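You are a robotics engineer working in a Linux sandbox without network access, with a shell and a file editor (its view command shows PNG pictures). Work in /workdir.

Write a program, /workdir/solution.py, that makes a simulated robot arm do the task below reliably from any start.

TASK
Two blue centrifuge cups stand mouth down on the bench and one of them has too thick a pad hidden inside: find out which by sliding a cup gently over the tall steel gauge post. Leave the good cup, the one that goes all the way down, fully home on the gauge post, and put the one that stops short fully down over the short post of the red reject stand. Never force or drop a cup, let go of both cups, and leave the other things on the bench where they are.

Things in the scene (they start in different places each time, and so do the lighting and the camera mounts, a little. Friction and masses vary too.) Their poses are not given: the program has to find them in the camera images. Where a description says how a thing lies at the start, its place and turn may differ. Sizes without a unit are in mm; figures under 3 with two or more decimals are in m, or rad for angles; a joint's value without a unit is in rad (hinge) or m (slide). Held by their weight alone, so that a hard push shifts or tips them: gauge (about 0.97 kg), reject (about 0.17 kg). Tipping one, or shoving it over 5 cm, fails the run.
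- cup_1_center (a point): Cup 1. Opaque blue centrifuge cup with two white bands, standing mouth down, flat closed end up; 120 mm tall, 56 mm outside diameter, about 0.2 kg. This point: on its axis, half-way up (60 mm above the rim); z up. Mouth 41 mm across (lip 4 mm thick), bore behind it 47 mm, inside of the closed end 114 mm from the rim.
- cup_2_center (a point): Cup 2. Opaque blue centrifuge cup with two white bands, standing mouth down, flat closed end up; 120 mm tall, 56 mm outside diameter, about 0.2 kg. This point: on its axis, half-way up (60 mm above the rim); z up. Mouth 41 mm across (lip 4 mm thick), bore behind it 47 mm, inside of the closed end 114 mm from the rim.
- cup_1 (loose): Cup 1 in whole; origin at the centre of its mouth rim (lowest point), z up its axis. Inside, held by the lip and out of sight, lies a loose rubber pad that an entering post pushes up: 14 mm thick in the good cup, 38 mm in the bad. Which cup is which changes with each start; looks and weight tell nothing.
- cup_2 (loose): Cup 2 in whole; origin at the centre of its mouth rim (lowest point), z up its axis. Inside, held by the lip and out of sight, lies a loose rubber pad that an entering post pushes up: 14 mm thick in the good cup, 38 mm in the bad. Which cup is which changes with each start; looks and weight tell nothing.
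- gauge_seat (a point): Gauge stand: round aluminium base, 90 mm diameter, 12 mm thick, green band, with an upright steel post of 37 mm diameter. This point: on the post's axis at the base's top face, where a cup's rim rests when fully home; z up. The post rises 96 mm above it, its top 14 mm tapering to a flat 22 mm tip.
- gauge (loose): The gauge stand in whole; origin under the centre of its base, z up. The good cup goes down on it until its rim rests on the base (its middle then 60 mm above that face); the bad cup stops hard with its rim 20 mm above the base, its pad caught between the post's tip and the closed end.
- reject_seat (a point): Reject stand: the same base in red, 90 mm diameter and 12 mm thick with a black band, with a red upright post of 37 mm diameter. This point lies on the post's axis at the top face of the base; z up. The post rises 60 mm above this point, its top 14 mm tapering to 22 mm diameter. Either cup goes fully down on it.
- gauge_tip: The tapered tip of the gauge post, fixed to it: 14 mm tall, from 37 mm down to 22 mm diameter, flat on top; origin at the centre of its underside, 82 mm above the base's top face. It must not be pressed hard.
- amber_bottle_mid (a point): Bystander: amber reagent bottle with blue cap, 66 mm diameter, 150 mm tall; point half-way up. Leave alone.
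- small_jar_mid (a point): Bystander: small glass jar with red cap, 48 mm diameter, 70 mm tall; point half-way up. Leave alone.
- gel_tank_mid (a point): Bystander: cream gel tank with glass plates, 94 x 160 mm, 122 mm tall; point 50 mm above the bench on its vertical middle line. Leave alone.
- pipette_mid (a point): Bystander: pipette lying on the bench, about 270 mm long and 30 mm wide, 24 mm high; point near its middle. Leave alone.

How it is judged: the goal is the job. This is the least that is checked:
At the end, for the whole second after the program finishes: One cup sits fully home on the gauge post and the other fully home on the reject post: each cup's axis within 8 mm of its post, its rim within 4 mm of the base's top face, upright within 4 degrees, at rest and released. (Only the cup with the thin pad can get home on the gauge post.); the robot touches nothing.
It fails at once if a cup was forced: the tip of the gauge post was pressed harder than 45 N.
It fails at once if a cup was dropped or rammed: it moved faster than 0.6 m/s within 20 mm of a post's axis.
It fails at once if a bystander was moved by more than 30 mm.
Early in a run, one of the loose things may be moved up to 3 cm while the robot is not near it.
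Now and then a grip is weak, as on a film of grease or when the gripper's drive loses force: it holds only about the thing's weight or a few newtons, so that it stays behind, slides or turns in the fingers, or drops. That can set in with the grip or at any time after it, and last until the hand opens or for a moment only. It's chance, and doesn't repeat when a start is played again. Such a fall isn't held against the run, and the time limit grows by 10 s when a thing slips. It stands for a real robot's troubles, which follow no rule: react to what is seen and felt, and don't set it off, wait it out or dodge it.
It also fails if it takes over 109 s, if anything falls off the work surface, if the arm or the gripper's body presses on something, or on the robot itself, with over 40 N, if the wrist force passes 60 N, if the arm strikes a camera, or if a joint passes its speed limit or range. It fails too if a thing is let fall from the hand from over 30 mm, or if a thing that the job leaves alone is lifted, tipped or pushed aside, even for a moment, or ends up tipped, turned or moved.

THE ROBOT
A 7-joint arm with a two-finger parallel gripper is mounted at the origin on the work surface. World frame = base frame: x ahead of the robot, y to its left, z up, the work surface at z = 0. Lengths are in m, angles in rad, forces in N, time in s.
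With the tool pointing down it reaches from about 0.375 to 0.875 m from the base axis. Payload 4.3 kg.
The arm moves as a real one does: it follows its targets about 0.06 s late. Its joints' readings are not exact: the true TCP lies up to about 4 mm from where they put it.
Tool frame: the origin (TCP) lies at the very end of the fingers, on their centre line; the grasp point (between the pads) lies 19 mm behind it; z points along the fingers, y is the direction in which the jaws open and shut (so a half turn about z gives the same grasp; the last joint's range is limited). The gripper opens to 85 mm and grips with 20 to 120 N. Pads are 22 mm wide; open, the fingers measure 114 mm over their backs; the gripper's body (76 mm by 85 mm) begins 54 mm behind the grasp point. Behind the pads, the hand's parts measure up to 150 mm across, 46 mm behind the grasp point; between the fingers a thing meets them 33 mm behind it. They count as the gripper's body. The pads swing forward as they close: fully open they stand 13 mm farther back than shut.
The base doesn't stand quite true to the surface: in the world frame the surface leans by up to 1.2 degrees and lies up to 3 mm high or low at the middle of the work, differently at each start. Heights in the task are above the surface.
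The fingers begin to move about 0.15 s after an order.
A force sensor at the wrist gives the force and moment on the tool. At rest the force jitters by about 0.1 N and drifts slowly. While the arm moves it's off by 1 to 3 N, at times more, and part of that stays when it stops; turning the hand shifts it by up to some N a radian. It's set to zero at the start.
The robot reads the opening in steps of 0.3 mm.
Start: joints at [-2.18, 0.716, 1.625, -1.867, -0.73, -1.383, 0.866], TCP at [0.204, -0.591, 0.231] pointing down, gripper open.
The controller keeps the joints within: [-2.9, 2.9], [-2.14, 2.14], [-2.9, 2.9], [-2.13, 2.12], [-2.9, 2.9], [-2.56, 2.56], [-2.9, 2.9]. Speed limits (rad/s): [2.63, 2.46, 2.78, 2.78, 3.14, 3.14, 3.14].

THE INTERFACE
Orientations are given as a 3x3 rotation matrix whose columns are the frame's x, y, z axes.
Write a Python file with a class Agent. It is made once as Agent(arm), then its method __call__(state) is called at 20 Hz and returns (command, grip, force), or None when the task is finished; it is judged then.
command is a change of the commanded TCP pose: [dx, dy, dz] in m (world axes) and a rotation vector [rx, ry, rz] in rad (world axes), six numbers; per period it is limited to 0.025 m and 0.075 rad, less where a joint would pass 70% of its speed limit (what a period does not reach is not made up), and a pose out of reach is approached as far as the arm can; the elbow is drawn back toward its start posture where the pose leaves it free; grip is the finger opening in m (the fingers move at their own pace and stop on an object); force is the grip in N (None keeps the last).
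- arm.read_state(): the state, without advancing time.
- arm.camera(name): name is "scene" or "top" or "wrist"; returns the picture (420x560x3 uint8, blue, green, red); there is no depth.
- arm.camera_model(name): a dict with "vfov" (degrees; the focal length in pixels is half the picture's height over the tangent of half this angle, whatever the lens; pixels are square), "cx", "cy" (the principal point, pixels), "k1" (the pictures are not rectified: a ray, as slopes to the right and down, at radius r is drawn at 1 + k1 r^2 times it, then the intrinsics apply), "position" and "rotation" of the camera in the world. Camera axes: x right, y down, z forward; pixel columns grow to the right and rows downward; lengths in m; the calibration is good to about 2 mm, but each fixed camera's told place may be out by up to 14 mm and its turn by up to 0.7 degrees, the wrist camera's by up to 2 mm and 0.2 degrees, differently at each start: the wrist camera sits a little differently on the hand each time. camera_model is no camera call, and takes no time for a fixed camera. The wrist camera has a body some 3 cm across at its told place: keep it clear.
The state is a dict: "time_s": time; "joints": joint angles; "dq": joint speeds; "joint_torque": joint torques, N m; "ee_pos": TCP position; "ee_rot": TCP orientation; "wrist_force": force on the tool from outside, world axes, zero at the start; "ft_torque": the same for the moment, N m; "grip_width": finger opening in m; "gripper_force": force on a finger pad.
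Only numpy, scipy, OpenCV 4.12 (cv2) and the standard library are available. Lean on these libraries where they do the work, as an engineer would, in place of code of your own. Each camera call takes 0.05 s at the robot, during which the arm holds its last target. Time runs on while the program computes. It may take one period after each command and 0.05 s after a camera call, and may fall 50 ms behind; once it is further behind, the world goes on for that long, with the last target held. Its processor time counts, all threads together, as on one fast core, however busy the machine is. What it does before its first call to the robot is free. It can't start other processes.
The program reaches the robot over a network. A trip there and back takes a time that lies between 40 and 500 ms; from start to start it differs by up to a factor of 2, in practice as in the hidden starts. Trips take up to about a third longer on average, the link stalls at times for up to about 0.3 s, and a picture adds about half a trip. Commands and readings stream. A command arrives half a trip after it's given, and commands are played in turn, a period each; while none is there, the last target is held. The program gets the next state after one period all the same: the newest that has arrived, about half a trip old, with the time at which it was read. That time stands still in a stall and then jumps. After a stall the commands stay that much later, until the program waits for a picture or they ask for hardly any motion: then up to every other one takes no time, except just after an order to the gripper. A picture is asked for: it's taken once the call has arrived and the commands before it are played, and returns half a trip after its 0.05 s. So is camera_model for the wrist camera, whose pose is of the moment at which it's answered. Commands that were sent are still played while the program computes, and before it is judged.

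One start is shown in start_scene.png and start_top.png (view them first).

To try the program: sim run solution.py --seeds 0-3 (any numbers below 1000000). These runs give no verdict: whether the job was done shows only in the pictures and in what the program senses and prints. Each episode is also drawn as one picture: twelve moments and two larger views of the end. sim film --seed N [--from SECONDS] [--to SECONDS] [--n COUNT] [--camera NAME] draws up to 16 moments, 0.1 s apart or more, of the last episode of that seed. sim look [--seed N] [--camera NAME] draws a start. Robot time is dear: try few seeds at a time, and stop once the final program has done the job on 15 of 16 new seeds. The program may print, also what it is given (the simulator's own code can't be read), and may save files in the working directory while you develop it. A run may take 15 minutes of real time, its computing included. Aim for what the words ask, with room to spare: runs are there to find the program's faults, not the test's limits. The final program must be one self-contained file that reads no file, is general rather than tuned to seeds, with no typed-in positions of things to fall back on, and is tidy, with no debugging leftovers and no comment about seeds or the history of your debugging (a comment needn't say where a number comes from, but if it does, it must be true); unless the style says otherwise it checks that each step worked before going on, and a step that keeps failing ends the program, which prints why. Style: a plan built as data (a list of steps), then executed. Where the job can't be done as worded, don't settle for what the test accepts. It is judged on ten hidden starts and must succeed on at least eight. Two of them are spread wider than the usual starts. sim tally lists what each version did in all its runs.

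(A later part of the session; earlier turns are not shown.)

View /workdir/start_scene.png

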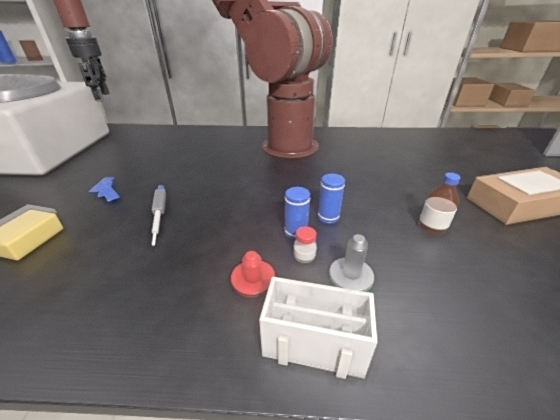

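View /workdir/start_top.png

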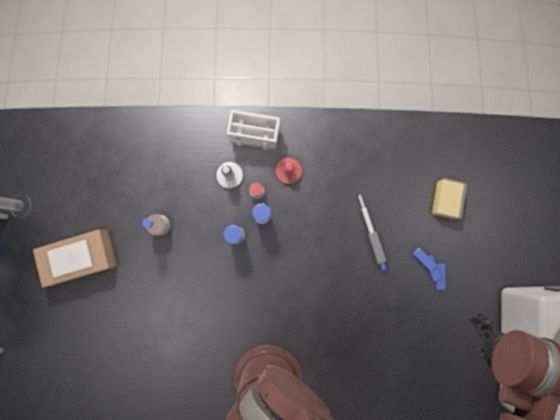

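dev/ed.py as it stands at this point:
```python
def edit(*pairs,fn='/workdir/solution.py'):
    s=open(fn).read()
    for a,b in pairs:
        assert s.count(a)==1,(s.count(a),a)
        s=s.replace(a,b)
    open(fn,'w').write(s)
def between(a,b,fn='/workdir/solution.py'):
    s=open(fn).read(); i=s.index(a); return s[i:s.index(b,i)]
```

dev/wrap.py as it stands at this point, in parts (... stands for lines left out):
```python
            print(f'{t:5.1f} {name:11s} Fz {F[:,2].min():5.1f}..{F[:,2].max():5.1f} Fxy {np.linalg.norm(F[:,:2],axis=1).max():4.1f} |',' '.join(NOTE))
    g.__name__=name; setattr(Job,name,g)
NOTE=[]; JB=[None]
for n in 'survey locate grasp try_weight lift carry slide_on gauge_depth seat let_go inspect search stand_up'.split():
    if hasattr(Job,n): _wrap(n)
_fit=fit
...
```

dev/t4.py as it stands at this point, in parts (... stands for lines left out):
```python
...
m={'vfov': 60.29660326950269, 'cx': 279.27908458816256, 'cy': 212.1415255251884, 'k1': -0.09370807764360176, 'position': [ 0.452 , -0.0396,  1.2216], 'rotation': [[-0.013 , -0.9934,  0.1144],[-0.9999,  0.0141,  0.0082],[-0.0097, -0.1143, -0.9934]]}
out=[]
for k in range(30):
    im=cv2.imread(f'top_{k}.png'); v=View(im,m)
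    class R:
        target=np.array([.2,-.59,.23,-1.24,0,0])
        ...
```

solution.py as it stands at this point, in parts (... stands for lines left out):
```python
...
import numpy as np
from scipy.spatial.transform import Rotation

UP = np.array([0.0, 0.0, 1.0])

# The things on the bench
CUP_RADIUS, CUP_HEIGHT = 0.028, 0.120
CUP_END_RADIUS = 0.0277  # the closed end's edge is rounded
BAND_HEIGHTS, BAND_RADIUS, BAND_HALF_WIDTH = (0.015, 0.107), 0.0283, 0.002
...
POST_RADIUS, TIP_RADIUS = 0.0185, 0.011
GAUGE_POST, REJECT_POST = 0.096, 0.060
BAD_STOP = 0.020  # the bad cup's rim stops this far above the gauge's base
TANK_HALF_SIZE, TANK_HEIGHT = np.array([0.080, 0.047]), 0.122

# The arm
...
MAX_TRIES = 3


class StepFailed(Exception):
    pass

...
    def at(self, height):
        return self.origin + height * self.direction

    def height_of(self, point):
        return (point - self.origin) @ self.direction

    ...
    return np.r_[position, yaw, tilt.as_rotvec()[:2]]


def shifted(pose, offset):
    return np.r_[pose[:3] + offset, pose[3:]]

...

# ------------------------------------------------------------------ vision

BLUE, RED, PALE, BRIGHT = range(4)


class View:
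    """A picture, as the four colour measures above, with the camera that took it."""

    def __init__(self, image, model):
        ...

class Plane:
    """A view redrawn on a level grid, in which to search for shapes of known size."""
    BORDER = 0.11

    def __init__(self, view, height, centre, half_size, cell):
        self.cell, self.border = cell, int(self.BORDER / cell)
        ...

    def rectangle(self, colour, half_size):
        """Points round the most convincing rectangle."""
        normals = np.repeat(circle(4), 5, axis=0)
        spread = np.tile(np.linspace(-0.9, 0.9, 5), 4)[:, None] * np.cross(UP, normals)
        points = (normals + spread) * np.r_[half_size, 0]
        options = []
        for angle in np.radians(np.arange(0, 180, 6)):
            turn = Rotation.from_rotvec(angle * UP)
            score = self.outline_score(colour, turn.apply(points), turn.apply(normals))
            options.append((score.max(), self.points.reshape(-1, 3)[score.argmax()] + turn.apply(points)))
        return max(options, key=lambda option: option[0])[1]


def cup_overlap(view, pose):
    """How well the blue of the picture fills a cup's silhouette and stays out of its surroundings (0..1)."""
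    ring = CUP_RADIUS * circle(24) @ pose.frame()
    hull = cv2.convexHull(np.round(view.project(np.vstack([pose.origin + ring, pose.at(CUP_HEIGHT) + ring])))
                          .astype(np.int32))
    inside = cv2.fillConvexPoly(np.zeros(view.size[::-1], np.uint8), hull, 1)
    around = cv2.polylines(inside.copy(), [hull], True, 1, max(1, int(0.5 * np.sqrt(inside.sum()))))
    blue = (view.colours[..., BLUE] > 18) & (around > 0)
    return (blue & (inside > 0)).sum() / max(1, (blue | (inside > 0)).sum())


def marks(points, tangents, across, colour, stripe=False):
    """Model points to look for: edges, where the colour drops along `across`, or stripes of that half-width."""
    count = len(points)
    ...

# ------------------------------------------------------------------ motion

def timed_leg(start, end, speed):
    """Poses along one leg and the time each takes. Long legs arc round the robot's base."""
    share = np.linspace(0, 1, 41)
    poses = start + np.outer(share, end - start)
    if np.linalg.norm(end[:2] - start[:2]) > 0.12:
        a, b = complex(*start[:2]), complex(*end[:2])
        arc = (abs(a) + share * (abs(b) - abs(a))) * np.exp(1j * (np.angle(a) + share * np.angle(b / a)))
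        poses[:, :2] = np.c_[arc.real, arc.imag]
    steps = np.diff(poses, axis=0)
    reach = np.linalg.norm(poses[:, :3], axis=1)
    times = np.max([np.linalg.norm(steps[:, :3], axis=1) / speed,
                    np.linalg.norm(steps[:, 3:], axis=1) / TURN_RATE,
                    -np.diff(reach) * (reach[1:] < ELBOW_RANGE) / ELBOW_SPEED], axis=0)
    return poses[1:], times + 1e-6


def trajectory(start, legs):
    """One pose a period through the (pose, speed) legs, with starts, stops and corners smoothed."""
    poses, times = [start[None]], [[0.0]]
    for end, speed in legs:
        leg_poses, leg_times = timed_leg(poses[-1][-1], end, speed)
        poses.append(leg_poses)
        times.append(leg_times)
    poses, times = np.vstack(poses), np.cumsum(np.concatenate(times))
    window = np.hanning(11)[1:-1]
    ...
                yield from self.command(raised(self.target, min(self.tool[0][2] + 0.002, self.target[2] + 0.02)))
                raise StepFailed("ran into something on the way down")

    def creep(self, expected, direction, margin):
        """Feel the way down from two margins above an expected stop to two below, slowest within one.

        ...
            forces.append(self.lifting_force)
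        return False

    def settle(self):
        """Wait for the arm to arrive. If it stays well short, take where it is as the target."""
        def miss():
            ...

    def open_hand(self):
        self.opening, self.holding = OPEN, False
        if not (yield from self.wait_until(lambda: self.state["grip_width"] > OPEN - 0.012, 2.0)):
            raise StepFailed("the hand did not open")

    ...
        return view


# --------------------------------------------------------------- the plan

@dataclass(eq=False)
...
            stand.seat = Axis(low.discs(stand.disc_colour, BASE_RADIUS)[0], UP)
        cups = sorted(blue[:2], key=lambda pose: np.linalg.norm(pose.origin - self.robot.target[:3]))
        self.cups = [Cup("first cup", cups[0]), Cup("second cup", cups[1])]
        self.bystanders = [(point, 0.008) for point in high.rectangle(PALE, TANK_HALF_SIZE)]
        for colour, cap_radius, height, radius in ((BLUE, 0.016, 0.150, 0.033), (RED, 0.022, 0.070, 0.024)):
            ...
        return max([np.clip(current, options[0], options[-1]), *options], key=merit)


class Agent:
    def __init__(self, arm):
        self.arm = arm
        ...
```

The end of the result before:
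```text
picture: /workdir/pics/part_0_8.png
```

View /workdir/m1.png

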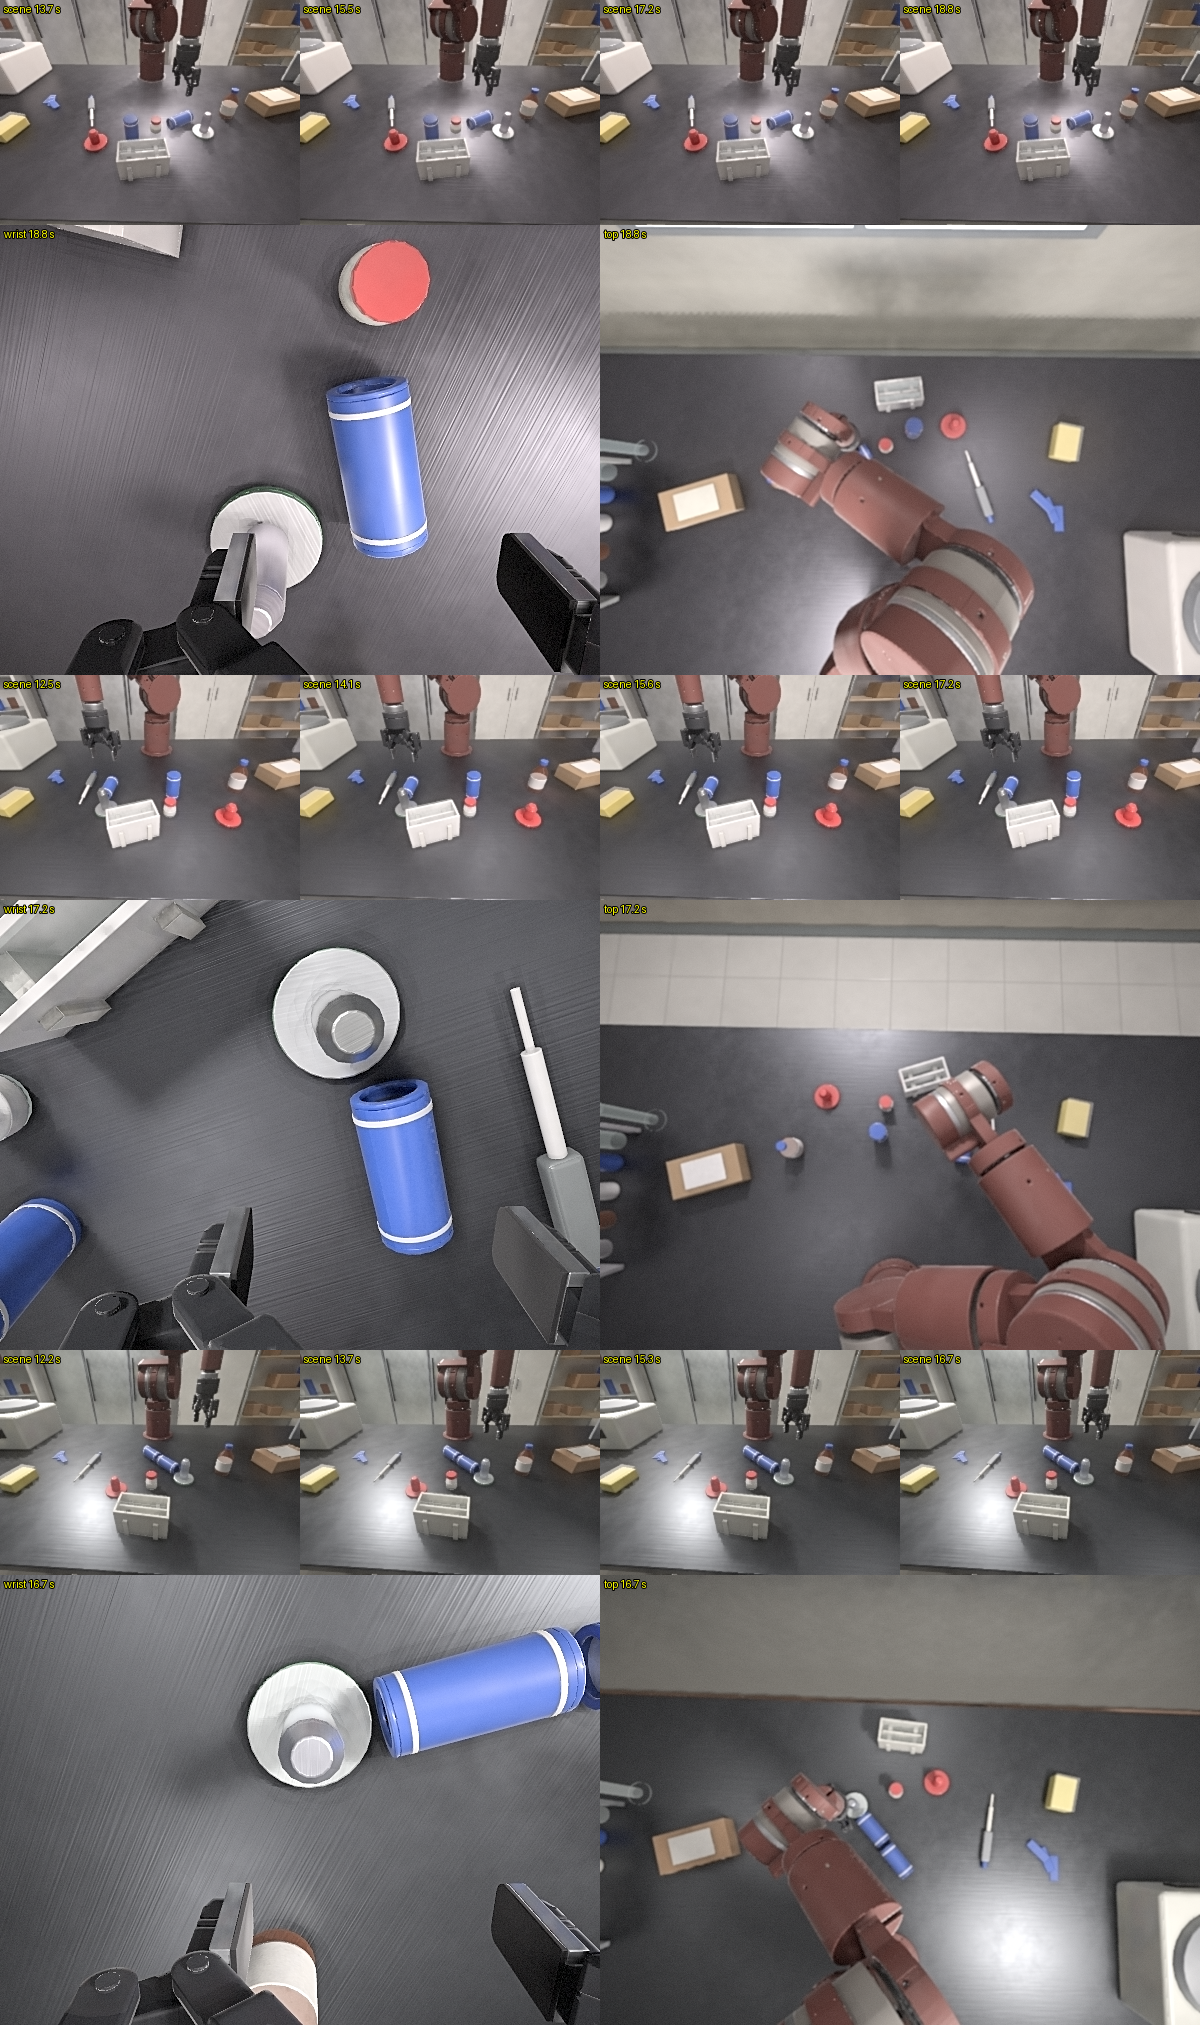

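```bash
cd /workdir/dev; python3 - <<'E'
from ed import *
edit(
(between("TANK_HALF_SIZE","class StepFailed"),
'''BOX_BYSTANDERS = (((0.080, 0.047), 0.122), ((0.135, 0.011), 0.024))  # gel tank, pipette: half size, height

# The arm
PERIOD = 0.05
SHOULDER, WRIST_TO_TCP = np.array([0, 0, 0.365]), 0.373
ELBOW_RANGE, ELBOW_SPEED = 0.61, 0.07  # the elbow swings fast as the wrist comes closer to the shoulder than this
TURN_RATE, TILT_RATE = 1.1, 0.65
FREE_SPEED, CARRY_SPEED, LIFT_SPEED = 0.45, 0.20, 0.12
SLIDE_SPEED, APPROACH_SPEED = 0.07, 0.03
ARM_STIFFNESS = 13000.0  # N m/rad about the shoulder, measured by pressing a cup down
REACTION_TIME = 0.15  # on top of the network's round trip

# The hand
OPEN, SHUT, GRIP_FORCE = 0.080, 0.040, 25.0
GRIP_DEPTH = 0.038  # of the TCP below an upright cup's closed end
PINCH = np.array([0, 0, -0.012])  # where a lying cup's axis passes between the pads
HELD_WIDTH = (0.051, 0.060)
HAND_SPHERES = np.array([  # x, y, z, radius in the tool frame: fingers, knuckles, body, camera
    [0, 0.044, -0.020, 0.012], [0, 0.048, -0.042, 0.018], [0, 0.054, -0.065, 0.021],
    [0, -0.044, -0.020, 0.012], [0, -0.048, -0.042, 0.018], [0, -0.054, -0.065, 0.021],
    [0, 0, -0.105, 0.048], [0, 0, -0.160, 0.050], [0, 0, -0.230, 0.060], [0.079, -0.026, -0.142, 0.020]])

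# The job
HOVER_HEIGHT, SEARCH_HEIGHT = 0.195, 0.330  # of the TCP, for a close and for a wide look
CARRY_HEIGHT = 0.170  # of a carried cup's lowest point
STAND_VIEW_OFFSET = 0.076  # holding back this far, a carried cup neither hides the stand nor overhangs it
GAUGE_DOUBT, REJECT_DOUBT, BENCH_DOUBT = 0.0028, 0.0020, 0.0025  # how far out a height may be as seen
FELT_DOUBT = 0.0010  # and once it has been touched
TOUCH_FORCE, PRESS_FORCE, BUMP_FORCE = 2.0, 20.0, 8.0
HEIGHT_TOLERANCE = 0.006
MAX_TRIES = 3


'''),
("def shifted(pose, offset):",
'''def aligned_pose(in_hand, axis, yaw):
    """The tool pose that brings a cup, held as `in_hand` in the tool frame, to the pose `axis`."""
    rotation = tool_rotation(upright_pose(axis.origin, 0, yaw))
    rotation = swing(rotation @ in_hand.direction, axis.direction).as_matrix() @ rotation
    return tool_pose(axis.origin - rotation @ in_hand.origin, rotation, yaw)


def shifted(pose, offset):'''),
("    def height_of(self, point):",'''    def slid(self, height):
        return Axis(self.at(height), self.direction)

    def height_of(self, point):'''),
("    BORDER = 0.11\n","    BORDER = 0.15\n"),
('''        spread = np.tile(np.linspace(-0.9, 0.9, 5), 4)[:, None] * np.cross(UP, normals)
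        points = (normals + spread) * np.r_[half_size, 0]
''','''        points = (normals + spread) * np.r_[half_size, 0]
'''),
('''        normals = np.repeat(circle(4), 5, axis=0)
''','''        counts = np.tile(np.round(np.array(half_size[::-1]) / 0.012).astype(int), 2)
        normals = np.repeat(circle(4), counts, axis=0)
        spread = np.concatenate([(2 * np.arange(n) + 1) / n - 1 for n in counts])[:, None] * np.cross(UP, normals)
'''),
("np.arange(0, 180, 6)","np.arange(0, 180, 5)"),
('''        return max(options, key=lambda option: option[0])[1]
''','''        return max(options, key=lambda option: option[0])[1]

    def blue_patches(self):
        """The middles of the blue patches that are large enough to be a cup."""
        mask = (self._shifted(self.colours[..., BLUE], np.zeros(2)) > BLUE_LEVEL).astype(np.uint8)
        count, labels = cv2.connectedComponents(cv2.morphologyEx(mask, cv2.MORPH_CLOSE, np.ones((5, 5))))
        patches = (self.points[labels == label] for label in range(1, count))
        return [patch.mean(axis=0) for patch in patches if len(patch) * self.cell ** 2 > 2 * CUP_RADIUS ** 2]
'''),
("BLUE, RED, PALE, BRIGHT = range(4)\n","BLUE, RED, PALE, BRIGHT = range(4)\nBLUE_LEVEL = 18\n"),
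("(view.colours[..., BLUE] > 18)","(view.colours[..., BLUE] > BLUE_LEVEL)"),
("def marks(points,",'''def cup_sightings(view, near):
    """Rough poses, upright or lying, for each blue patch near a point, with how well they cover it."""
    lying = [heading(yaw) for yaw in np.radians(np.arange(0, 180, 10))]
    for height, directions in ((CUP_HEIGHT / 2, [UP]), (CUP_RADIUS, lying)):
        for middle in Plane(view, height, near, 0.3, 0.003).blue_patches():
            for direction in directions:
                pose = Axis(middle, direction).slid(-CUP_HEIGHT / 2)
                yield pose, cup_overlap(view, pose)


def shows_mouth(view, end):
    """Whether the cup's end face at this pose has a dark hole in it."""
    ring = circle(24) @ end.frame()
    pixels = view.project(end.origin + np.array([0.010 * ring, 0.024 * ring]))
    colours = view.sample(pixels)
    middle, rim = np.median(colours[..., BLUE] + colours[..., PALE], axis=1)
    return middle < 0.7 * rim


def marks(points,'''),
(between("def timed_leg(","def trajectory("),
'''def timed_leg(start, end, speed):
    """Poses along one straight leg, and the time each takes."""
    poses = np.linspace(start, end, 21)
    steps = np.diff(poses, axis=0)
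    wrists = poses[:, :3] + WRIST_TO_TCP * Rotation.from_rotvec(np.c_[poses[:, 4:], np.zeros(len(poses))]).apply(UP)
    reach = np.linalg.norm(wrists - SHOULDER, axis=1)
    times = np.max([np.linalg.norm(steps[:, :3], axis=1) / speed,
                    abs(steps[:, 3]) / TURN_RATE,
                    np.linalg.norm(steps[:, 4:], axis=1) / TILT_RATE,
                    -np.diff(reach) * (reach[1:] < ELBOW_RANGE) / ELBOW_SPEED], axis=0)
    return poses[1:], times + 1e-6


def arc(start, end, speed):
    """Legs that curve round the robot's base instead of cutting in toward it."""
    poses = np.linspace(start, end, 9)
    a, b = complex(*start[:2]), complex(*end[:2])
    places = np.linspace(abs(a), abs(b), 9) * np.exp(1j * (np.angle(a) + np.linspace(0, np.angle(b / a), 9)))
    poses[:, :2] = np.c_[places.real, places.imag]
    return [(pose, speed) for pose in poses[1:]]


'''),
(between("    def creep(self, expected","    def settle("),
'''    def touch_down(self, expected, up, doubt):
        """Go down to a pose where a stop is expected, and a little past. Returns whether one was felt.

        A light push counts only if it is felt again at a second try.
        """
        yield from self.descend((shifted(expected, 2 * doubt * up), APPROACH_SPEED))
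        for _ in range(2):
            push = yield from self._creep(expected, up, doubt)
            if push == 0 or push > 2 * TOUCH_FORCE:
                break
        return push > 0

    def _creep(self, expected, up, doubt):
        """Creep to two doubts below the expected stop, or ease off at a touch and return its peak force.

        Within one doubt of it, the speed lets no more than PRESS_FORCE build up before the arm can react.
        """
        delay = np.median(self.round_trips) + REACTION_TIME
        speed = PRESS_FORCE * (expected[:2] @ expected[:2]) / ARM_STIFFNESS / delay
        height, poses = (self.target - expected)[:3] @ up, []
        while height > -2 * doubt:
            height -= PERIOD * speed * max(1, abs(height) / doubt) ** 2
            poses.append(shifted(expected, height * up))
        forces, stamp, in_flight = [self.lifting_force], None, round(delay / PERIOD)
        poses += poses[-1:] * in_flight
        while poses:
            fresh, stamp = self.state["time_s"] != stamp, self.state["time_s"]
            yield from self.command(poses.pop(0) if fresh else self.target)
            unloaded = np.median(forces)
            forces.append(self.lifting_force)
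            if forces[-1] - unloaded > TOUCH_FORCE:
                eased = raised(self.target, self.tool[0][2] + 0.0012)
                for _ in range(in_flight):
                    yield from self.command(eased)
                    forces.append(self.lifting_force)
                return max(forces[-in_flight - 1:]) - unloaded
        return 0

'''),
(between("# --------------------------------------------------------------- the plan","class Agent:"),
'''# --------------------------------------------------------------- the bench

@dataclass(eq=False)
class Stand:
    name: str
    post_height: float
    first_stop: float  # the highest a cup's rim can come to a stop above the seat
    disc_colour: int
    edge_colour: int
    doubt: float  # how far out the seat's height may be
    seat: Optional[Axis] = None
    measured: bool = False  # by the wrist camera
    felt_height: Optional[float] = None  # of the seat


@dataclass(eq=False)
class Cup:
    name: str
    pose: Axis  # where it was last known to rest
    belongs_on: Optional[Stand] = None  # known once either cup has been gauged
    in_hand: Optional[Axis] = None  # its pose in the tool frame while it is held
    measured: bool = False  # by the wrist camera
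    located: bool = False  # measured, and not touched since
    lost: bool = False
    home: bool = False

    @property
    def lying(self):
        return self.pose.direction[2] < 0.7


class Bench:
    """What is known of the things on the bench, and the room between them."""

    def __init__(self):
        self.gauge = Stand("gauge", GAUGE_POST, BAD_STOP, PALE, PALE, GAUGE_DOUBT)
        self.reject = Stand("reject stand", REJECT_POST, 0.0, RED, BRIGHT, REJECT_DOUBT)
        self.stands = (self.gauge, self.reject)
        self.cups = []
        self.bystanders = []  # upright cylinders: x, y, height, radius
        self.surface = None  # a point on it and its normal

    def read_layout(self, view, hand):
        """Find everything roughly in the top camera's picture. The cup nearer the hand comes first."""
        def plane(height):
            return Plane(view, height, (0.6, 0.0), (0.33, 0.55), 0.003)

        ends = plane(CUP_HEIGHT).discs(BLUE, CUP_RADIUS, 5)
        cups = sorted((Axis(end, UP).slid(-CUP_HEIGHT) for end in ends), key=lambda pose: -cup_overlap(view, pose))[:2]
        if cup_overlap(view, cups[1]) < 0.55:
            raise StepFailed("the top camera does not show two cups")
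        cups.sort(key=lambda pose: pose.distance_to(hand))
        self.cups = [Cup("first cup", cups[0]), Cup("second cup", cups[1])]
        for stand in self.stands:
            stand.seat = Axis(plane(BASE_HEIGHT).discs(stand.disc_colour, BASE_RADIUS)[0], UP)
        for half_size, height in BOX_BYSTANDERS:
            self.bystanders += [np.r_[point, 0.012] for point in plane(height).rectangle(PALE, half_size)]
        for colour, cap_radius, height, radius in CAPPED_BYSTANDERS:
            caps = [cap for cap in plane(height).discs(colour, cap_radius, 5)
                    if all(pose.distance_to(cap) > 0.05 for pose in (*cups, self.reject.seat))]
            self.bystanders += [np.r_[cap, radius] for cap in caps[:1]]

    def correct_layout(self, thing, error):
        """Part of a thing's first close-up correction is the top camera's error, which the rest share."""
        if thing.measured:
            return
        thing.measured = True
        points = self.bystanders + [cup.pose.origin for cup in self.cups if not cup.measured]
        for point in points + [stand.seat.origin for stand in self.stands if not stand.measured]:
            point[:2] += error[:2] / 2

    def surface_at(self, point):
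        origin, normal = self.surface.origin, self.surface.direction
        return Axis(point - UP * ((point - origin) @ normal) / normal[2], normal)

    def is_other_cup(self, pose, cup):
        middle = pose.at(CUP_HEIGHT / 2)
        distance = {each: np.linalg.norm(each.pose.at(CUP_HEIGHT / 2) - middle) for each in self.cups}
        return any(distance[other] < min(0.05, distance[cup]) for other in self.cups)

    def sort(self, cup, stand):
        """Record the gauge's verdict on one cup, which settles where both belong."""
        if cup.belongs_on not in (None, stand):
            raise StepFailed("the gauge contradicts its earlier verdict")
        for each in self.cups:
            each.belongs_on = stand if each is cup else self.stands[1 - self.stands.index(stand)]

    def note_resting_place(self, cup):
        """A cup that rests on a post by its own weight shows whether it is good, and whether it is home."""
        for stand in self.stands:
            if stand.measured and stand.seat.distance_to(cup.pose.origin) < 0.03:
                down = stand.seat.height_of(cup.pose.origin) < BAD_STOP / 2
                if stand is self.gauge:
                    self.sort(cup, self.gauge if down else self.reject)
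                upright = cup.pose.angle_to(stand.seat.direction) < np.radians(4)
                cup.home = down and upright and cup.belongs_on is stand

    def obstacles(self, *ignored):
        """Everything else, as upright cylinders: rows of x, y, height, radius."""
        rows = list(self.bystanders)
        for cup in self.cups:
            if cup not in ignored:
                rows += [np.r_[cup.pose.at(h) + CUP_RADIUS * UP, CUP_RADIUS]
                         for h in (CUP_RADIUS, CUP_HEIGHT - CUP_RADIUS)]
        for stand in self.stands:
            if stand not in ignored:
                rows += [np.r_[stand.seat.origin, BASE_RADIUS], np.r_[stand.seat.at(stand.post_height), POST_RADIUS]]
        return np.array(rows)

    def work_yaw(self, point, current, obstacles, stand_off=0.0):
        """The turn of the hand over an upright cup at `point` that clears the neighbours, with little turning.

        With a stand-off, a turn is preferred at which the bench is bare that far behind the point.
        """
        radial = np.arctan2(point[1], point[0])
        options = radial + np.radians(np.arange(-90, 91, 10))

        def merit(yaw):
            room = hand_room(upright_pose(point, point[2] + CUP_HEIGHT - GRIP_DEPTH, yaw), obstacles)
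            bare = bare_radius(point - stand_off * heading(yaw), obstacles)
            return min(room, 0.035) + 0.3 * min(bare, 0.04) - 0.004 * abs(yaw - current) - 0.002 * abs(yaw - radial)

        return max([np.clip(current, options[0], options[-1]), *options], key=merit)


def bare_radius(points, obstacles):
    """How far the bench is bare around each point."""
    distances = np.linalg.norm(points[..., None, :2] - obstacles[:, :2], axis=-1)
    return (distances - obstacles[:, 3]).min(axis=-1)


def hand_room(pose, obstacles):
    """The smallest gap between the open hand at this pose and any obstacle."""
    centres = pose[:3] + HAND_SPHERES[:, :3] @ tool_rotation(pose).T
    across = np.linalg.norm(centres[:, None, :2] - obstacles[:, :2], axis=-1) - obstacles[:, 3]
    above = centres[:, 2:] - obstacles[:, 2]
    return (np.hypot(np.maximum(across, 0), np.maximum(above, 0)) - HAND_SPHERES[:, 3:]).min()


def reachable_places(radii):
    """Points on the bench in front of the robot."""
    return np.array([radius * heading(angle) for radius in radii for angle in np.radians(np.arange(-36, 37, 3))])


def carry_route(start, end, obstacles):
    """Two legs between two poses that stay over bare bench where they can, in case the cup falls."""
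    corners = np.vstack([(start[:3] + end[:3]) / 2, reachable_places(np.arange(0.42, 0.78, 0.03))])[:, :2]
    legs = np.array([np.linspace(start[:2], corners, 14), np.linspace(corners, end[:2], 14)])
    lengths = np.linalg.norm(legs[:, -1] - legs[:, 0], axis=-1)
    crowding = np.clip(1 - bare_radius(legs, obstacles) / 0.05, 0, 1)
    too_near_base = np.linalg.norm(legs, axis=-1) < 0.40
    best = (lengths * (1 + 8 * (crowding + too_near_base).mean(axis=1))).sum(axis=0).argmin()
    corner = start + (end - start) * lengths[0, best] / max(lengths[:, best].sum(), 1e-6)
    return (np.r_[corners[best], corner[2:]], CARRY_SPEED), (end, CARRY_SPEED)


def slanted_grip(lying, yaw):
    """A lying cup in the frame of a hand that leans 45 degrees over its closed end, gripping it there."""
    direction = unit(np.array([np.sign(lying.direction @ heading(yaw)), 0, -1]))
    return Axis(PINCH, direction).slid(0.018 - CUP_HEIGHT)


# ---------------------------------------------------------------- the plan

class Step(NamedTuple):
    action: Callable
    things: tuple = ()

    def __str__(self):
        return f"{self.action.__name__}({', '.join(thing.name for thing in self.things)})"


REPLAN = "replan"  # returned by a step whose finding changes what is left to do


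def steps_to_hold(cup):
    """The steps that get a cup, wherever it is, upright into the hand."""
    right = [Job.grasp_lying, Job.lay_in_the_clear, Job.grasp_slanted, Job.stand_up, Job.let_go]
    pick = [Job.locate, Job.grasp, Job.try_weight]
    if cup.lost:
        actions = [Job.search] + pick
    elif cup.in_hand is None:
        actions = [Job.locate_lying] + right + pick if cup.lying else pick[cup.located:]
    elif cup.lying:
        slanted = cup.in_hand.angle_to(-UP) < np.radians(70)
        actions = right[right.index(Job.stand_up if slanted else Job.lay_in_the_clear):] + pick
    else:
        actions = []
    return [Step(action, (cup,)) for action in actions]


def make_plan(bench):
    """The steps that are left, assuming that a cup not yet gauged turns out good."""
    if not bench.cups:
        return [Step(Job.survey)]
    steps = []
    for cup, assumed in zip(bench.cups, bench.stands):
        if cup.home:
            continue
        stand = cup.belongs_on or assumed
        steps += steps_to_hold(cup)
        steps += [Step(Job.lift, (cup,)), Step(Job.carry, (cup, stand)), Step(Job.slide_on, (cup, stand))]
        if stand is bench.gauge:
            steps.append(Step(Job.gauge_depth, (cup,)))
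        steps += [Step(Job.seat, (cup, stand)), Step(Job.let_go, (cup,)), Step(Job.inspect, (cup, stand))]
    return steps


class Job:
    """Executes the plan. Each step checks its result, or raises StepFailed."""

    def __init__(self, robot):
        self.robot, self.bench = robot, Bench()

    def run(self):
        failures = Counter()
        plan = make_plan(self.bench)
        while plan:
            step = plan.pop(0)
            try:
                outcome = yield from step.action(self, *step.things)
            except StepFailed as reason:
                failures[step] += 1
                if failures[step] == MAX_TRIES:
                    print(f"Giving up: {step} failed {MAX_TRIES} times, last because {reason}.")
                    return
                print(f"At {self.robot.state['time_s']:.1f} s {step} failed: {reason}. Planning again.")
                self.forget_loose_cup()
                outcome = REPLAN
            if outcome is REPLAN:
                plan = make_plan(self.bench)
        print("Done: the good cup is home on the gauge and the bad cup on the reject stand.")

    # The steps of the job

    def survey(self):
        yield from self.robot.command(self.robot.target)
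        self.bench.read_layout(self.robot.fixed_view("top"), self.robot.target[:3])
        return REPLAN

    def locate(self, cup):
        """Measure an upright cup from above, and note if it sits on a post."""
        robot, bench = self.robot, self.bench
        for _ in range(MAX_TRIES):
            yaw = self.work_yaw(cup)
            hover = upright_pose(cup.pose.origin + 0.01 * heading(yaw), HOVER_HEIGHT + max(0, cup.pose.origin[2]), yaw)
            view = yield from self.look_from(hover)
            top = cup.pose.at(CUP_HEIGHT)
            ends = Plane(view, top[2], top, 0.07, 0.002).discs(BLUE, CUP_RADIUS, 2)
            guesses = [Axis(end, UP).slid(-CUP_HEIGHT) for end in ends]
            guesses += [stand.seat.slid(height) for stand in bench.stands for height in {0, stand.first_stop}
                        if stand.seat.distance_to(top) < 0.05]
            pose, match = best_cup_fit(view, [guess for guess in guesses if not bench.is_other_cup(guess, cup)], 0.7)
            if match < 0.4:
                break
            bench.correct_layout(cup, pose.origin - cup.pose.origin)
            cup.pose, cup.located = pose, match > 0.55 and pose.distance_to(hover[:3]) < 0.045
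            if cup.located:
                bench.surface = bench.surface or pose
                bench.note_resting_place(cup)
                return REPLAN
        cup.lost = True
        raise StepFailed("the cup is not standing where it was expected")

    def grasp(self, cup):
        robot = self.robot
        cup.located = False
        grip = Axis(np.array([0, 0, CUP_HEIGHT - GRIP_DEPTH]), -UP)
        down = aligned_pose(grip, cup.pose, self.work_yaw(cup))
        above = shifted(down, (GRIP_DEPTH + 0.03) * cup.pose.direction)
        yield from robot.descend((above, LIFT_SPEED), (down, 0.09))
        yield from robot.close_hand()
        cup.in_hand = grip
        self.check_grip(cup, robot.wrist_view())

    def try_weight(self, cup):
        """Lift the cup just clear, and put it back if it does not come along."""
        robot = self.robot
        start = robot.target
        yield from robot.move((shifted(start, 0.010 * UP), 0.05))
        slid = self.check_grip(cup, robot.wrist_view())
        if slid > 0.003:
            yield from robot.move((shifted(start, min(slid + 0.002, 0.010) * UP), APPROACH_SPEED))
            yield from robot.open_hand()
            raise StepFailed(f"the cup slid {slid * 1000:.0f} mm in the fingers")

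    def lift(self, cup):
        """Raise the cup along its own axis, which also takes it off a post."""
        start, pose = self.robot.target, self.aimed(cup)
        rise = (CARRY_HEIGHT - pose.origin[2]) * pose.direction
        yield from self.robot.move((shifted(start, 0.06 * rise), 0.02), (shifted(start, rise), LIFT_SPEED))

    def carry(self, cup, stand):
        """Bring the cup next to a stand, and measure both in one picture."""
        robot, bench = self.robot, self.bench
        for _ in range(MAX_TRIES):
            yaw = bench.work_yaw(stand.seat.origin, robot.target[3], bench.obstacles(cup, stand), STAND_VIEW_OFFSET)
            beside = upright_pose(stand.seat.origin - STAND_VIEW_OFFSET * heading(yaw), robot.target[2], yaw)
            yield from robot.move(*carry_route(robot.target, beside, bench.obstacles(cup)))
            view = yield from robot.steady_view()
            self.check_grip(cup, view)
            centre = Plane(view, BASE_HEIGHT, stand.seat.origin, 0.07, 0.002).discs(stand.disc_colour, BASE_RADIUS)[0]
            seat, match = fit(view, lambda eye: stand_marks(stand.post_height, stand.edge_colour), Axis(centre, UP))
            if match < 0.3 or abs(seat.origin[2] - BASE_HEIGHT) > 0.025:
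                break
            bench.correct_layout(stand, seat.origin - stand.seat.origin)
            stand.seat = seat
            if match > 0.8 and seat.angle_to(UP) < np.radians(3):
                if stand.felt_height is not None:
                    seat.origin[2] = stand.felt_height
                return
        raise StepFailed(f"the {stand.name} is not to be seen where it was expected")

    def slide_on(self, cup, stand):
        """Put the cup's mouth over the post, stopping while a fallen cup would still be below the fingers."""
        robot = self.robot
        over, entry, partway = (aligned_pose(cup.in_hand, stand.seat.slid(height), robot.target[3]) for height in (
            stand.seat.height_of(self.held(cup).origin), stand.post_height + 0.01, stand.first_stop + GRIP_DEPTH + 0.004))
        yield from robot.move((over, LIFT_SPEED))
        yield from robot.descend((entry, LIFT_SPEED), (partway, SLIDE_SPEED))
        self.check_grip(cup, robot.wrist_view())
        if stand.seat.distance_to(self.held(cup).origin) > 0.008:
            raise StepFailed("the cup is not in line with the post")

    def gauge_depth(self, cup):
        """Feel for the bad cup's stop, then see how far down the cup itself has got."""
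        gauge = self.bench.gauge
        touched = yield from self.lower_on_post(cup, gauge, BAD_STOP)
        slid = self.check_grip(cup, self.robot.wrist_view())
        rim = self.held(cup).origin
        height = gauge.seat.height_of(rim)
        if touched and abs(height - BAD_STOP) < HEIGHT_TOLERANCE:
            if slid > 0.0015:
                raise StepFailed("what felt like a stop may have been the cup sliding in the fingers")
            self.bench.sort(cup, self.bench.reject)
            gauge.felt_height, gauge.doubt = rim[2] - BAD_STOP, FELT_DOUBT
            return REPLAN
        if height > BAD_STOP + HEIGHT_TOLERANCE:
            raise StepFailed(f"the cup is stuck {height * 1000:.0f} mm up the post")
        if slid < -0.0015 and height > BAD_STOP / 2:
            yield from self.robot.open_hand()
            raise StepFailed("the cup stayed behind while the fingers slid down it")

    def seat(self, cup, stand):
        touched = yield from self.lower_on_post(cup, stand, 0.0)
        height = stand.seat.height_of(self.held(cup).origin)
        if touched and abs(height) > HEIGHT_TOLERANCE:
            raise StepFailed(f"the cup stopped {height * 1000:.0f} mm above the seat")

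    def let_go(self, cup):
        cup.pose, cup.in_hand = self.held(cup), None
        yield from self.robot.open_hand()

    def inspect(self, cup, stand):
        yield from self.locate(cup)
        if not cup.home:
            raise StepFailed(f"the cup is not fully home on the {stand.name}")
        return REPLAN

    # The steps that recover a fallen cup

    def search(self, cup):
        """Take a wide look for a cup that is not where it was, first from the wrist, then from the front."""
        robot = self.robot
        view = yield from self.look_from(upright_pose(cup.pose.origin, SEARCH_HEIGHT, robot.target[3]))
        for fallback in ("scene", None):
            sightings = [(pose, overlap) for pose, overlap in cup_sightings(view, cup.pose.origin)
                         if overlap > 0.55 and not self.bench.is_other_cup(pose, cup)]
            if sightings:
                cup.pose, cup.lost = max(sightings, key=lambda sighting: sighting[1])[0], False
                return REPLAN
            if fallback:
                view = robot.fixed_view(fallback)
        raise StepFailed("no camera shows the cup")

    def locate_lying(self, cup):
        """Measure a lying cup from beyond one end, and see whether that end is its mouth."""
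        middle, (x, y, _) = cup.pose.at(CUP_HEIGHT / 2), cup.pose.direction
        least = np.arctan2(middle[1], middle[0]) - np.radians(30)  # what the last joint's range suits
        yaw = least + (np.arctan2(y, x) - least) % np.pi
        view = yield from self.look_from(upright_pose(middle + 0.06 * heading(yaw), HOVER_HEIGHT, yaw))
        guesses = sorted(cup_sightings(view, middle), key=lambda sighting: -sighting[1])
        guesses = [pose for pose, _ in guesses if pose.direction[2] == 0 and not self.bench.is_other_cup(pose, cup)]
        pose, match = best_cup_fit(view, guesses[:3], 0.7, lean=0.2)
        if match < 0.5:
            cup.lost = True
            raise StepFailed("the cup is not lying where it was expected")
        ends = pose, Axis(pose.at(CUP_HEIGHT), -pose.direction)
        near, far = sorted(ends, key=lambda end: end.direction @ heading(yaw))
        cup.pose = fit(view, cup_marks, near if shows_mouth(view, near) else far, lean=0.2)[0]

    def grasp_lying(self, cup):
        """Grip a lying cup from above, wherever along it the hand has room."""
        robot, obstacles = self.robot, self.bench.obstacles(cup)
        x, y, _ = cup.pose.direction * np.sign(cup.pose.direction @ heading(robot.target[3]))
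        yaw = tool_pose(np.zeros(3), tool_rotation(upright_pose(UP, 0, np.arctan2(y, x))), robot.target[3])[3]
        points = [cup.pose.at(CUP_HEIGHT / 2 + along) for along in (0, 0.015, -0.015, 0.03, -0.03, 0.045, -0.045)]
        down = max((upright_pose(point, point[2] + PINCH[2], yaw) for point in points),
                   key=lambda pose: min(hand_room(pose, obstacles), 0.015))
        if hand_room(down, obstacles) < 0:
            raise StepFailed("there is no room for the fingers beside the fallen cup")
        yield from robot.move((raised(down, HOVER_HEIGHT - 0.02), CARRY_SPEED))
        yield from robot.descend((shifted(down, 0.05 * UP), LIFT_SPEED), (down, SLIDE_SPEED))
        yield from robot.close_hand()
        cup.in_hand = cup.pose.into_frame(down[:3], tool_rotation(down))

    def lay_in_the_clear(self, cup):
        """Lay the cup across the arm's reach, at a spot with room for the hand to lean both ways."""
        robot, obstacles = self.robot, self.bench.obstacles(cup)

        def layout(spot):
            yaw = np.arctan2(spot[1], spot[0]) + np.pi / 2
            middle = self.bench.surface_at(spot).at(CUP_RADIUS)
            return Axis(middle, np.sign(cup.in_hand.direction[0]) * heading(yaw)).slid(-CUP_HEIGHT / 2), yaw

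        def merit(spot):
            lying, yaw = layout(spot)
            grip = slanted_grip(lying, yaw)
            poses = [aligned_pose(grip, axis, yaw) for axis in (lying, Axis(spot, UP))]
            room = min(hand_room(pose, obstacles) for pose in (aligned_pose(cup.in_hand, lying, yaw), *poses))
            bare = bare_radius(np.array([lying.origin, spot, lying.at(CUP_HEIGHT)]), obstacles).min() - CUP_RADIUS
            return min(room, bare, 0.04) - 0.02 * np.linalg.norm(spot - robot.target[:3])

        spot = max(reachable_places(np.arange(0.44, 0.70, 0.03)), key=merit)
        if merit(spot) < 0.005:
            raise StepFailed("there is no room on the bench to stand the cup up")
        lying, yaw = layout(spot)
        down = aligned_pose(cup.in_hand, lying, yaw)
        start, over = (raised(pose, CARRY_HEIGHT + 0.02) for pose in (robot.target, down))
        yield from robot.move((start, LIFT_SPEED), *carry_route(start, over, obstacles))
        yield from self.set_down(down)
        yield from self.let_go(cup)

    def grasp_slanted(self, cup):
        """Grip the lying cup again, leaning over its closed end."""
        robot = self.robot
        grip = slanted_grip(cup.pose, robot.target[3])
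        down = aligned_pose(grip, cup.pose, robot.target[3])
        yield from robot.move((shifted(down, -0.025 * tool_rotation(down)[:, 2]), LIFT_SPEED))
        yield from robot.descend((down, APPROACH_SPEED))
        yield from robot.close_hand()
        cup.in_hand = grip

    def stand_up(self, cup):
        """Lean the hand over the other way, which turns the cup mouth down, and set it on the bench."""
        robot = self.robot
        spot, yaw = self.bench.surface_at(cup.pose.at(CUP_HEIGHT / 2)), robot.target[3]
        over = aligned_pose(cup.in_hand, spot.slid(0.035), yaw)
        yield from robot.move((raised(robot.target, over[2] - 0.04), LIFT_SPEED), (over, LIFT_SPEED))
        self.check_grip(cup, robot.wrist_view())
        yield from self.set_down(aligned_pose(cup.in_hand, spot, yaw))

    # Parts of steps

    def held(self, cup):
        """Where a held cup is."""
        return cup.in_hand.from_frame(*self.robot.tool)

    def aimed(self, cup):
        """Where a held cup will be once the arm has caught up with its commands."""
        return cup.in_hand.from_frame(self.robot.target[:3], tool_rotation(self.robot.target))

    def work_yaw(self, cup):
        under = [stand for stand in self.bench.stands if stand.seat.distance_to(cup.pose.origin) < 0.03]
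        return self.bench.work_yaw(cup.pose.origin, self.robot.target[3], self.bench.obstacles(cup, *under))

    def look_from(self, pose):
        """Go there empty-handed, above everything on the bench, and take a wrist picture."""
        robot = self.robot
        yield from robot.open_hand()
        clear = raised(robot.target, HOVER_HEIGHT)
        yield from robot.move((clear, LIFT_SPEED), *arc(clear, pose, FREE_SPEED))
        return (yield from robot.steady_view())

    def lower_on_post(self, cup, stand, stop):
        """Slide the cup on down the post through a height where it may stop. Returns whether it did."""
        drop = stand.seat.height_of(self.aimed(cup).origin) - stop
        expected = shifted(self.robot.target, -drop * stand.seat.direction)
        return (yield from self.robot.touch_down(expected, stand.seat.direction, stand.doubt))

    def set_down(self, pose):
        """Lower the held cup to the bench, which it should meet with the tool at this pose."""
        yield from self.robot.descend((shifted(pose, 0.02 * UP), LIFT_SPEED))
        yield from self.robot.touch_down(pose, UP, BENCH_DOUBT)

    def check_grip(self, cup, view):
        """Measure how the cup sits in the fingers, and return how far it has slid out since last time."""
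        before, tool = cup.in_hand, self.robot.tool
        guesses = []
        for angle in np.radians([0, 8, -8, 16, -16]):
            turn = Rotation.from_rotvec([0, angle, 0]).as_matrix()
            guesses += [before.from_frame(PINCH - turn @ PINCH + slide * UP, turn).from_frame(*tool)
                        for slide in (0, 0.007, -0.007, 0.014, -0.014, 0.021, 0.028)]
        pose, match = best_cup_fit(view, guesses, 0.6, lean=0.1)
        if match < 0.45:
            raise StepFailed("the cup is not to be seen in the fingers")
        cup.in_hand = pose.into_frame(*tool)
        return -before.height_of(cup.in_hand.origin)

    def forget_loose_cup(self):
        """A cup that is no longer gripped has to be looked for, starting under the hand."""
        for cup in self.bench.cups:
            if cup.in_hand is not None and not self.robot.holding:
                below = self.held(cup).at(CUP_HEIGHT / 2)
                cup.lost = cup.lying or below[2] > CARRY_HEIGHT
                cup.pose, cup.in_hand = Axis(below * [1, 1, 0], UP), None


'''),
("UP = np.array([0.0, 0.0, 1.0])\n","UP = np.array([0.0, 0.0, 1.0])\nBLUE, RED, PALE, BRIGHT = range(4)  # the colour measures that a View holds\nBLUE_LEVEL = 18\n"),
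("BLUE, RED, PALE, BRIGHT = range(4)\nBLUE_LEVEL = 18\n\n\n",""),
("as the four colour measures above,","as four colour measures,"),
("# gel tank, pipette: half size, height\n","# gel tank, pipette: half size, height\nCAPPED_BYSTANDERS = (  # bottle, jar: the cap's colour and radius, height, radius\n    (BLUE, 0.016, 0.150, 0.033), (RED, 0.022, 0.070, 0.024))\n"),
("        if not (yield from self.wait_until(lambda: self.state[\"grip_width\"] > OPEN - 0.012, 2.0)):","        if not (yield from self.wait_until(lambda: self.state[\"grip_width\"] > OPEN - 0.012, 2.5)):"),
)
s=open('wrap.py').read()
s=s.replace("search stand_up'","search stand_up locate_lying grasp_lying lay_in_the_clear grasp_slanted'")
i=s.index('_ffs=Job'); j=s.index('_A=Agent')
s=s[:i]+'''_cr=Robot._creep
def _creep(s,expected,up,doubt):
    r=yield from _cr(s,expected,up,doubt)
    NOTE.append(f'PUSH={r:.1f} err={(s.tool[0]-expected[:3])@up*1000:.1f}'); return r
Robot._creep=_creep
_sm=shows_mouth
def shows_mouth(view,end):
    ring = circle(24) @ end.frame(); c=view.sample(view.project(end.origin + np.array([0.010 * ring, 0.024 * ring])))
    NOTE.append(f'mouth{np.median(c[...,BLUE]+c[...,PALE],axis=1)}'); return _sm(view,end)
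'''+s[j:]
open('wrap.py','w').write(s)
E
cat > t4.py <<'E'
import sys; sys.path.insert(0,'/workdir')
from solution import *
import time
m={'vfov': 60.29660326950269, 'cx': 279.27908458816256, 'cy': 212.1415255251884, 'k1': -0.09370807764360176, 'position': [ 0.452 , -0.0396,  1.2216], 'rotation': [[-0.013 , -0.9934,  0.1144],[-0.9999,  0.0141,  0.0082],[-0.0097, -0.1143, -0.9934]]}
out=[]
for k in range(30):
    im=cv2.imread(f'top_{k}.png'); v=View(im,m)
    b=Bench(); t=time.time(); b.read_layout(v,np.array([.2,-.59,.23])); t=time.time()-t
    def c(p,r,col): cv2.polylines(im,[v.project(p+r*circle(20)).round().astype(np.int32)],True,col,1)
    def l(ps,col,w=1): cv2.polylines(im,[v.project(np.array(ps)).round().astype(np.int32)],False,col,w)
    for o in b.bystanders: c(o[:3],o[3],(0,255,255))
    cup=b.cups[0]; y=b.work_yaw(cup.pose.origin,-1.24,b.obstacles(cup)); p=upright_pose(cup.pose.origin,.25,y); rooms=[hand_room(upright_pose(p,.082,y),b.obstacles(cup))]
    for st,col in zip(b.stands,((0,255,0),(255,0,255))):
        y=b.work_yaw(st.seat.origin,y,b.obstacles(cup,st),STAND_VIEW_OFFSET); e=upright_pose(st.seat.origin-STAND_VIEW_OFFSET*heading(y),.25,y)
        t1=time.time(); r=carry_route(p,e,b.obstacles(cup)); t1=time.time()-t1; l([q[:3]*[1,1,0] for q in (p,r[0][0],r[1][0])],col)
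        d=.07*heading(y+np.pi/2); l([st.seat.origin-d,st.seat.origin+d],col,2); p=upright_pose(st.seat.origin,.25,y); rooms.append(hand_room(upright_pose(p,.094,y),b.obstacles(cup,st)))
    print(k,round(t,2),round(t1,3),np.round(rooms,3))
    out.append(im[100:310,110:470])
cv2.imwrite('../m1.png',np.vstack([np.hstack(out[k:k+5]) for k in range(0,30,5)]))
E
python3 t4.py
```

View /workdir/m1.png

```text
0 0.88 0.042 [0.13  0.051 0.072]
1 0.67 0.052 [0.072 0.039 0.036]
2 0.73 0.029 [0.051 0.037 0.106]
3 0.81 0.058 [0.077 0.1   0.071]
4 0.79 0.035 [0.035 0.027 0.077]
5 0.92 0.056 [0.075 0.082 0.059]
6 0.61 0.028 [0.064 0.128 0.069]
7 0.73 0.042 [0.042 0.038 0.125]
8 0.65 0.029 [0.079 0.043 0.034]
9 0.74 0.038 [0.091 0.036 0.048]
10 0.55 0.04 [0.156 0.035 0.039]
11 0.56 0.034 [0.063 0.035 0.037]
12 0.53 0.038 [0.09  0.079 0.081]
13 0.56 0.033 [0.036 0.145 0.038]
14 0.59 0.036 [0.04  0.097 0.05 ]
15 0.53 0.031 [0.043 0.051 0.108]
16 0.51 0.034 [0.058 0.096 0.092]
17 0.56 0.033 [0.063 0.065 0.085]
18 0.64 0.038 [0.082 0.037 0.089]
19 0.54 0.031 [0.102 0.093 0.092]
20 0.67 0.04 [0.102 0.143 0.039]
21 0.59 0.028 [0.072 0.078 0.037]
22 0.58 0.029 [0.092 0.043 0.038]
23 0.6 0.037 [0.078 0.087 0.057]
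24 0.65 0.05 [0.036 0.091 0.033]
25 0.83 0.049 [0.056 0.046 0.056]
26 0.62 0.033 [0.079 0.034 0.042]
27 0.79 0.046 [0.117 0.059 0.037]
28 0.77 0.038 [0.07  0.038 0.052]
29 0.8 0.039 [0.038 0.037 0.141]
```

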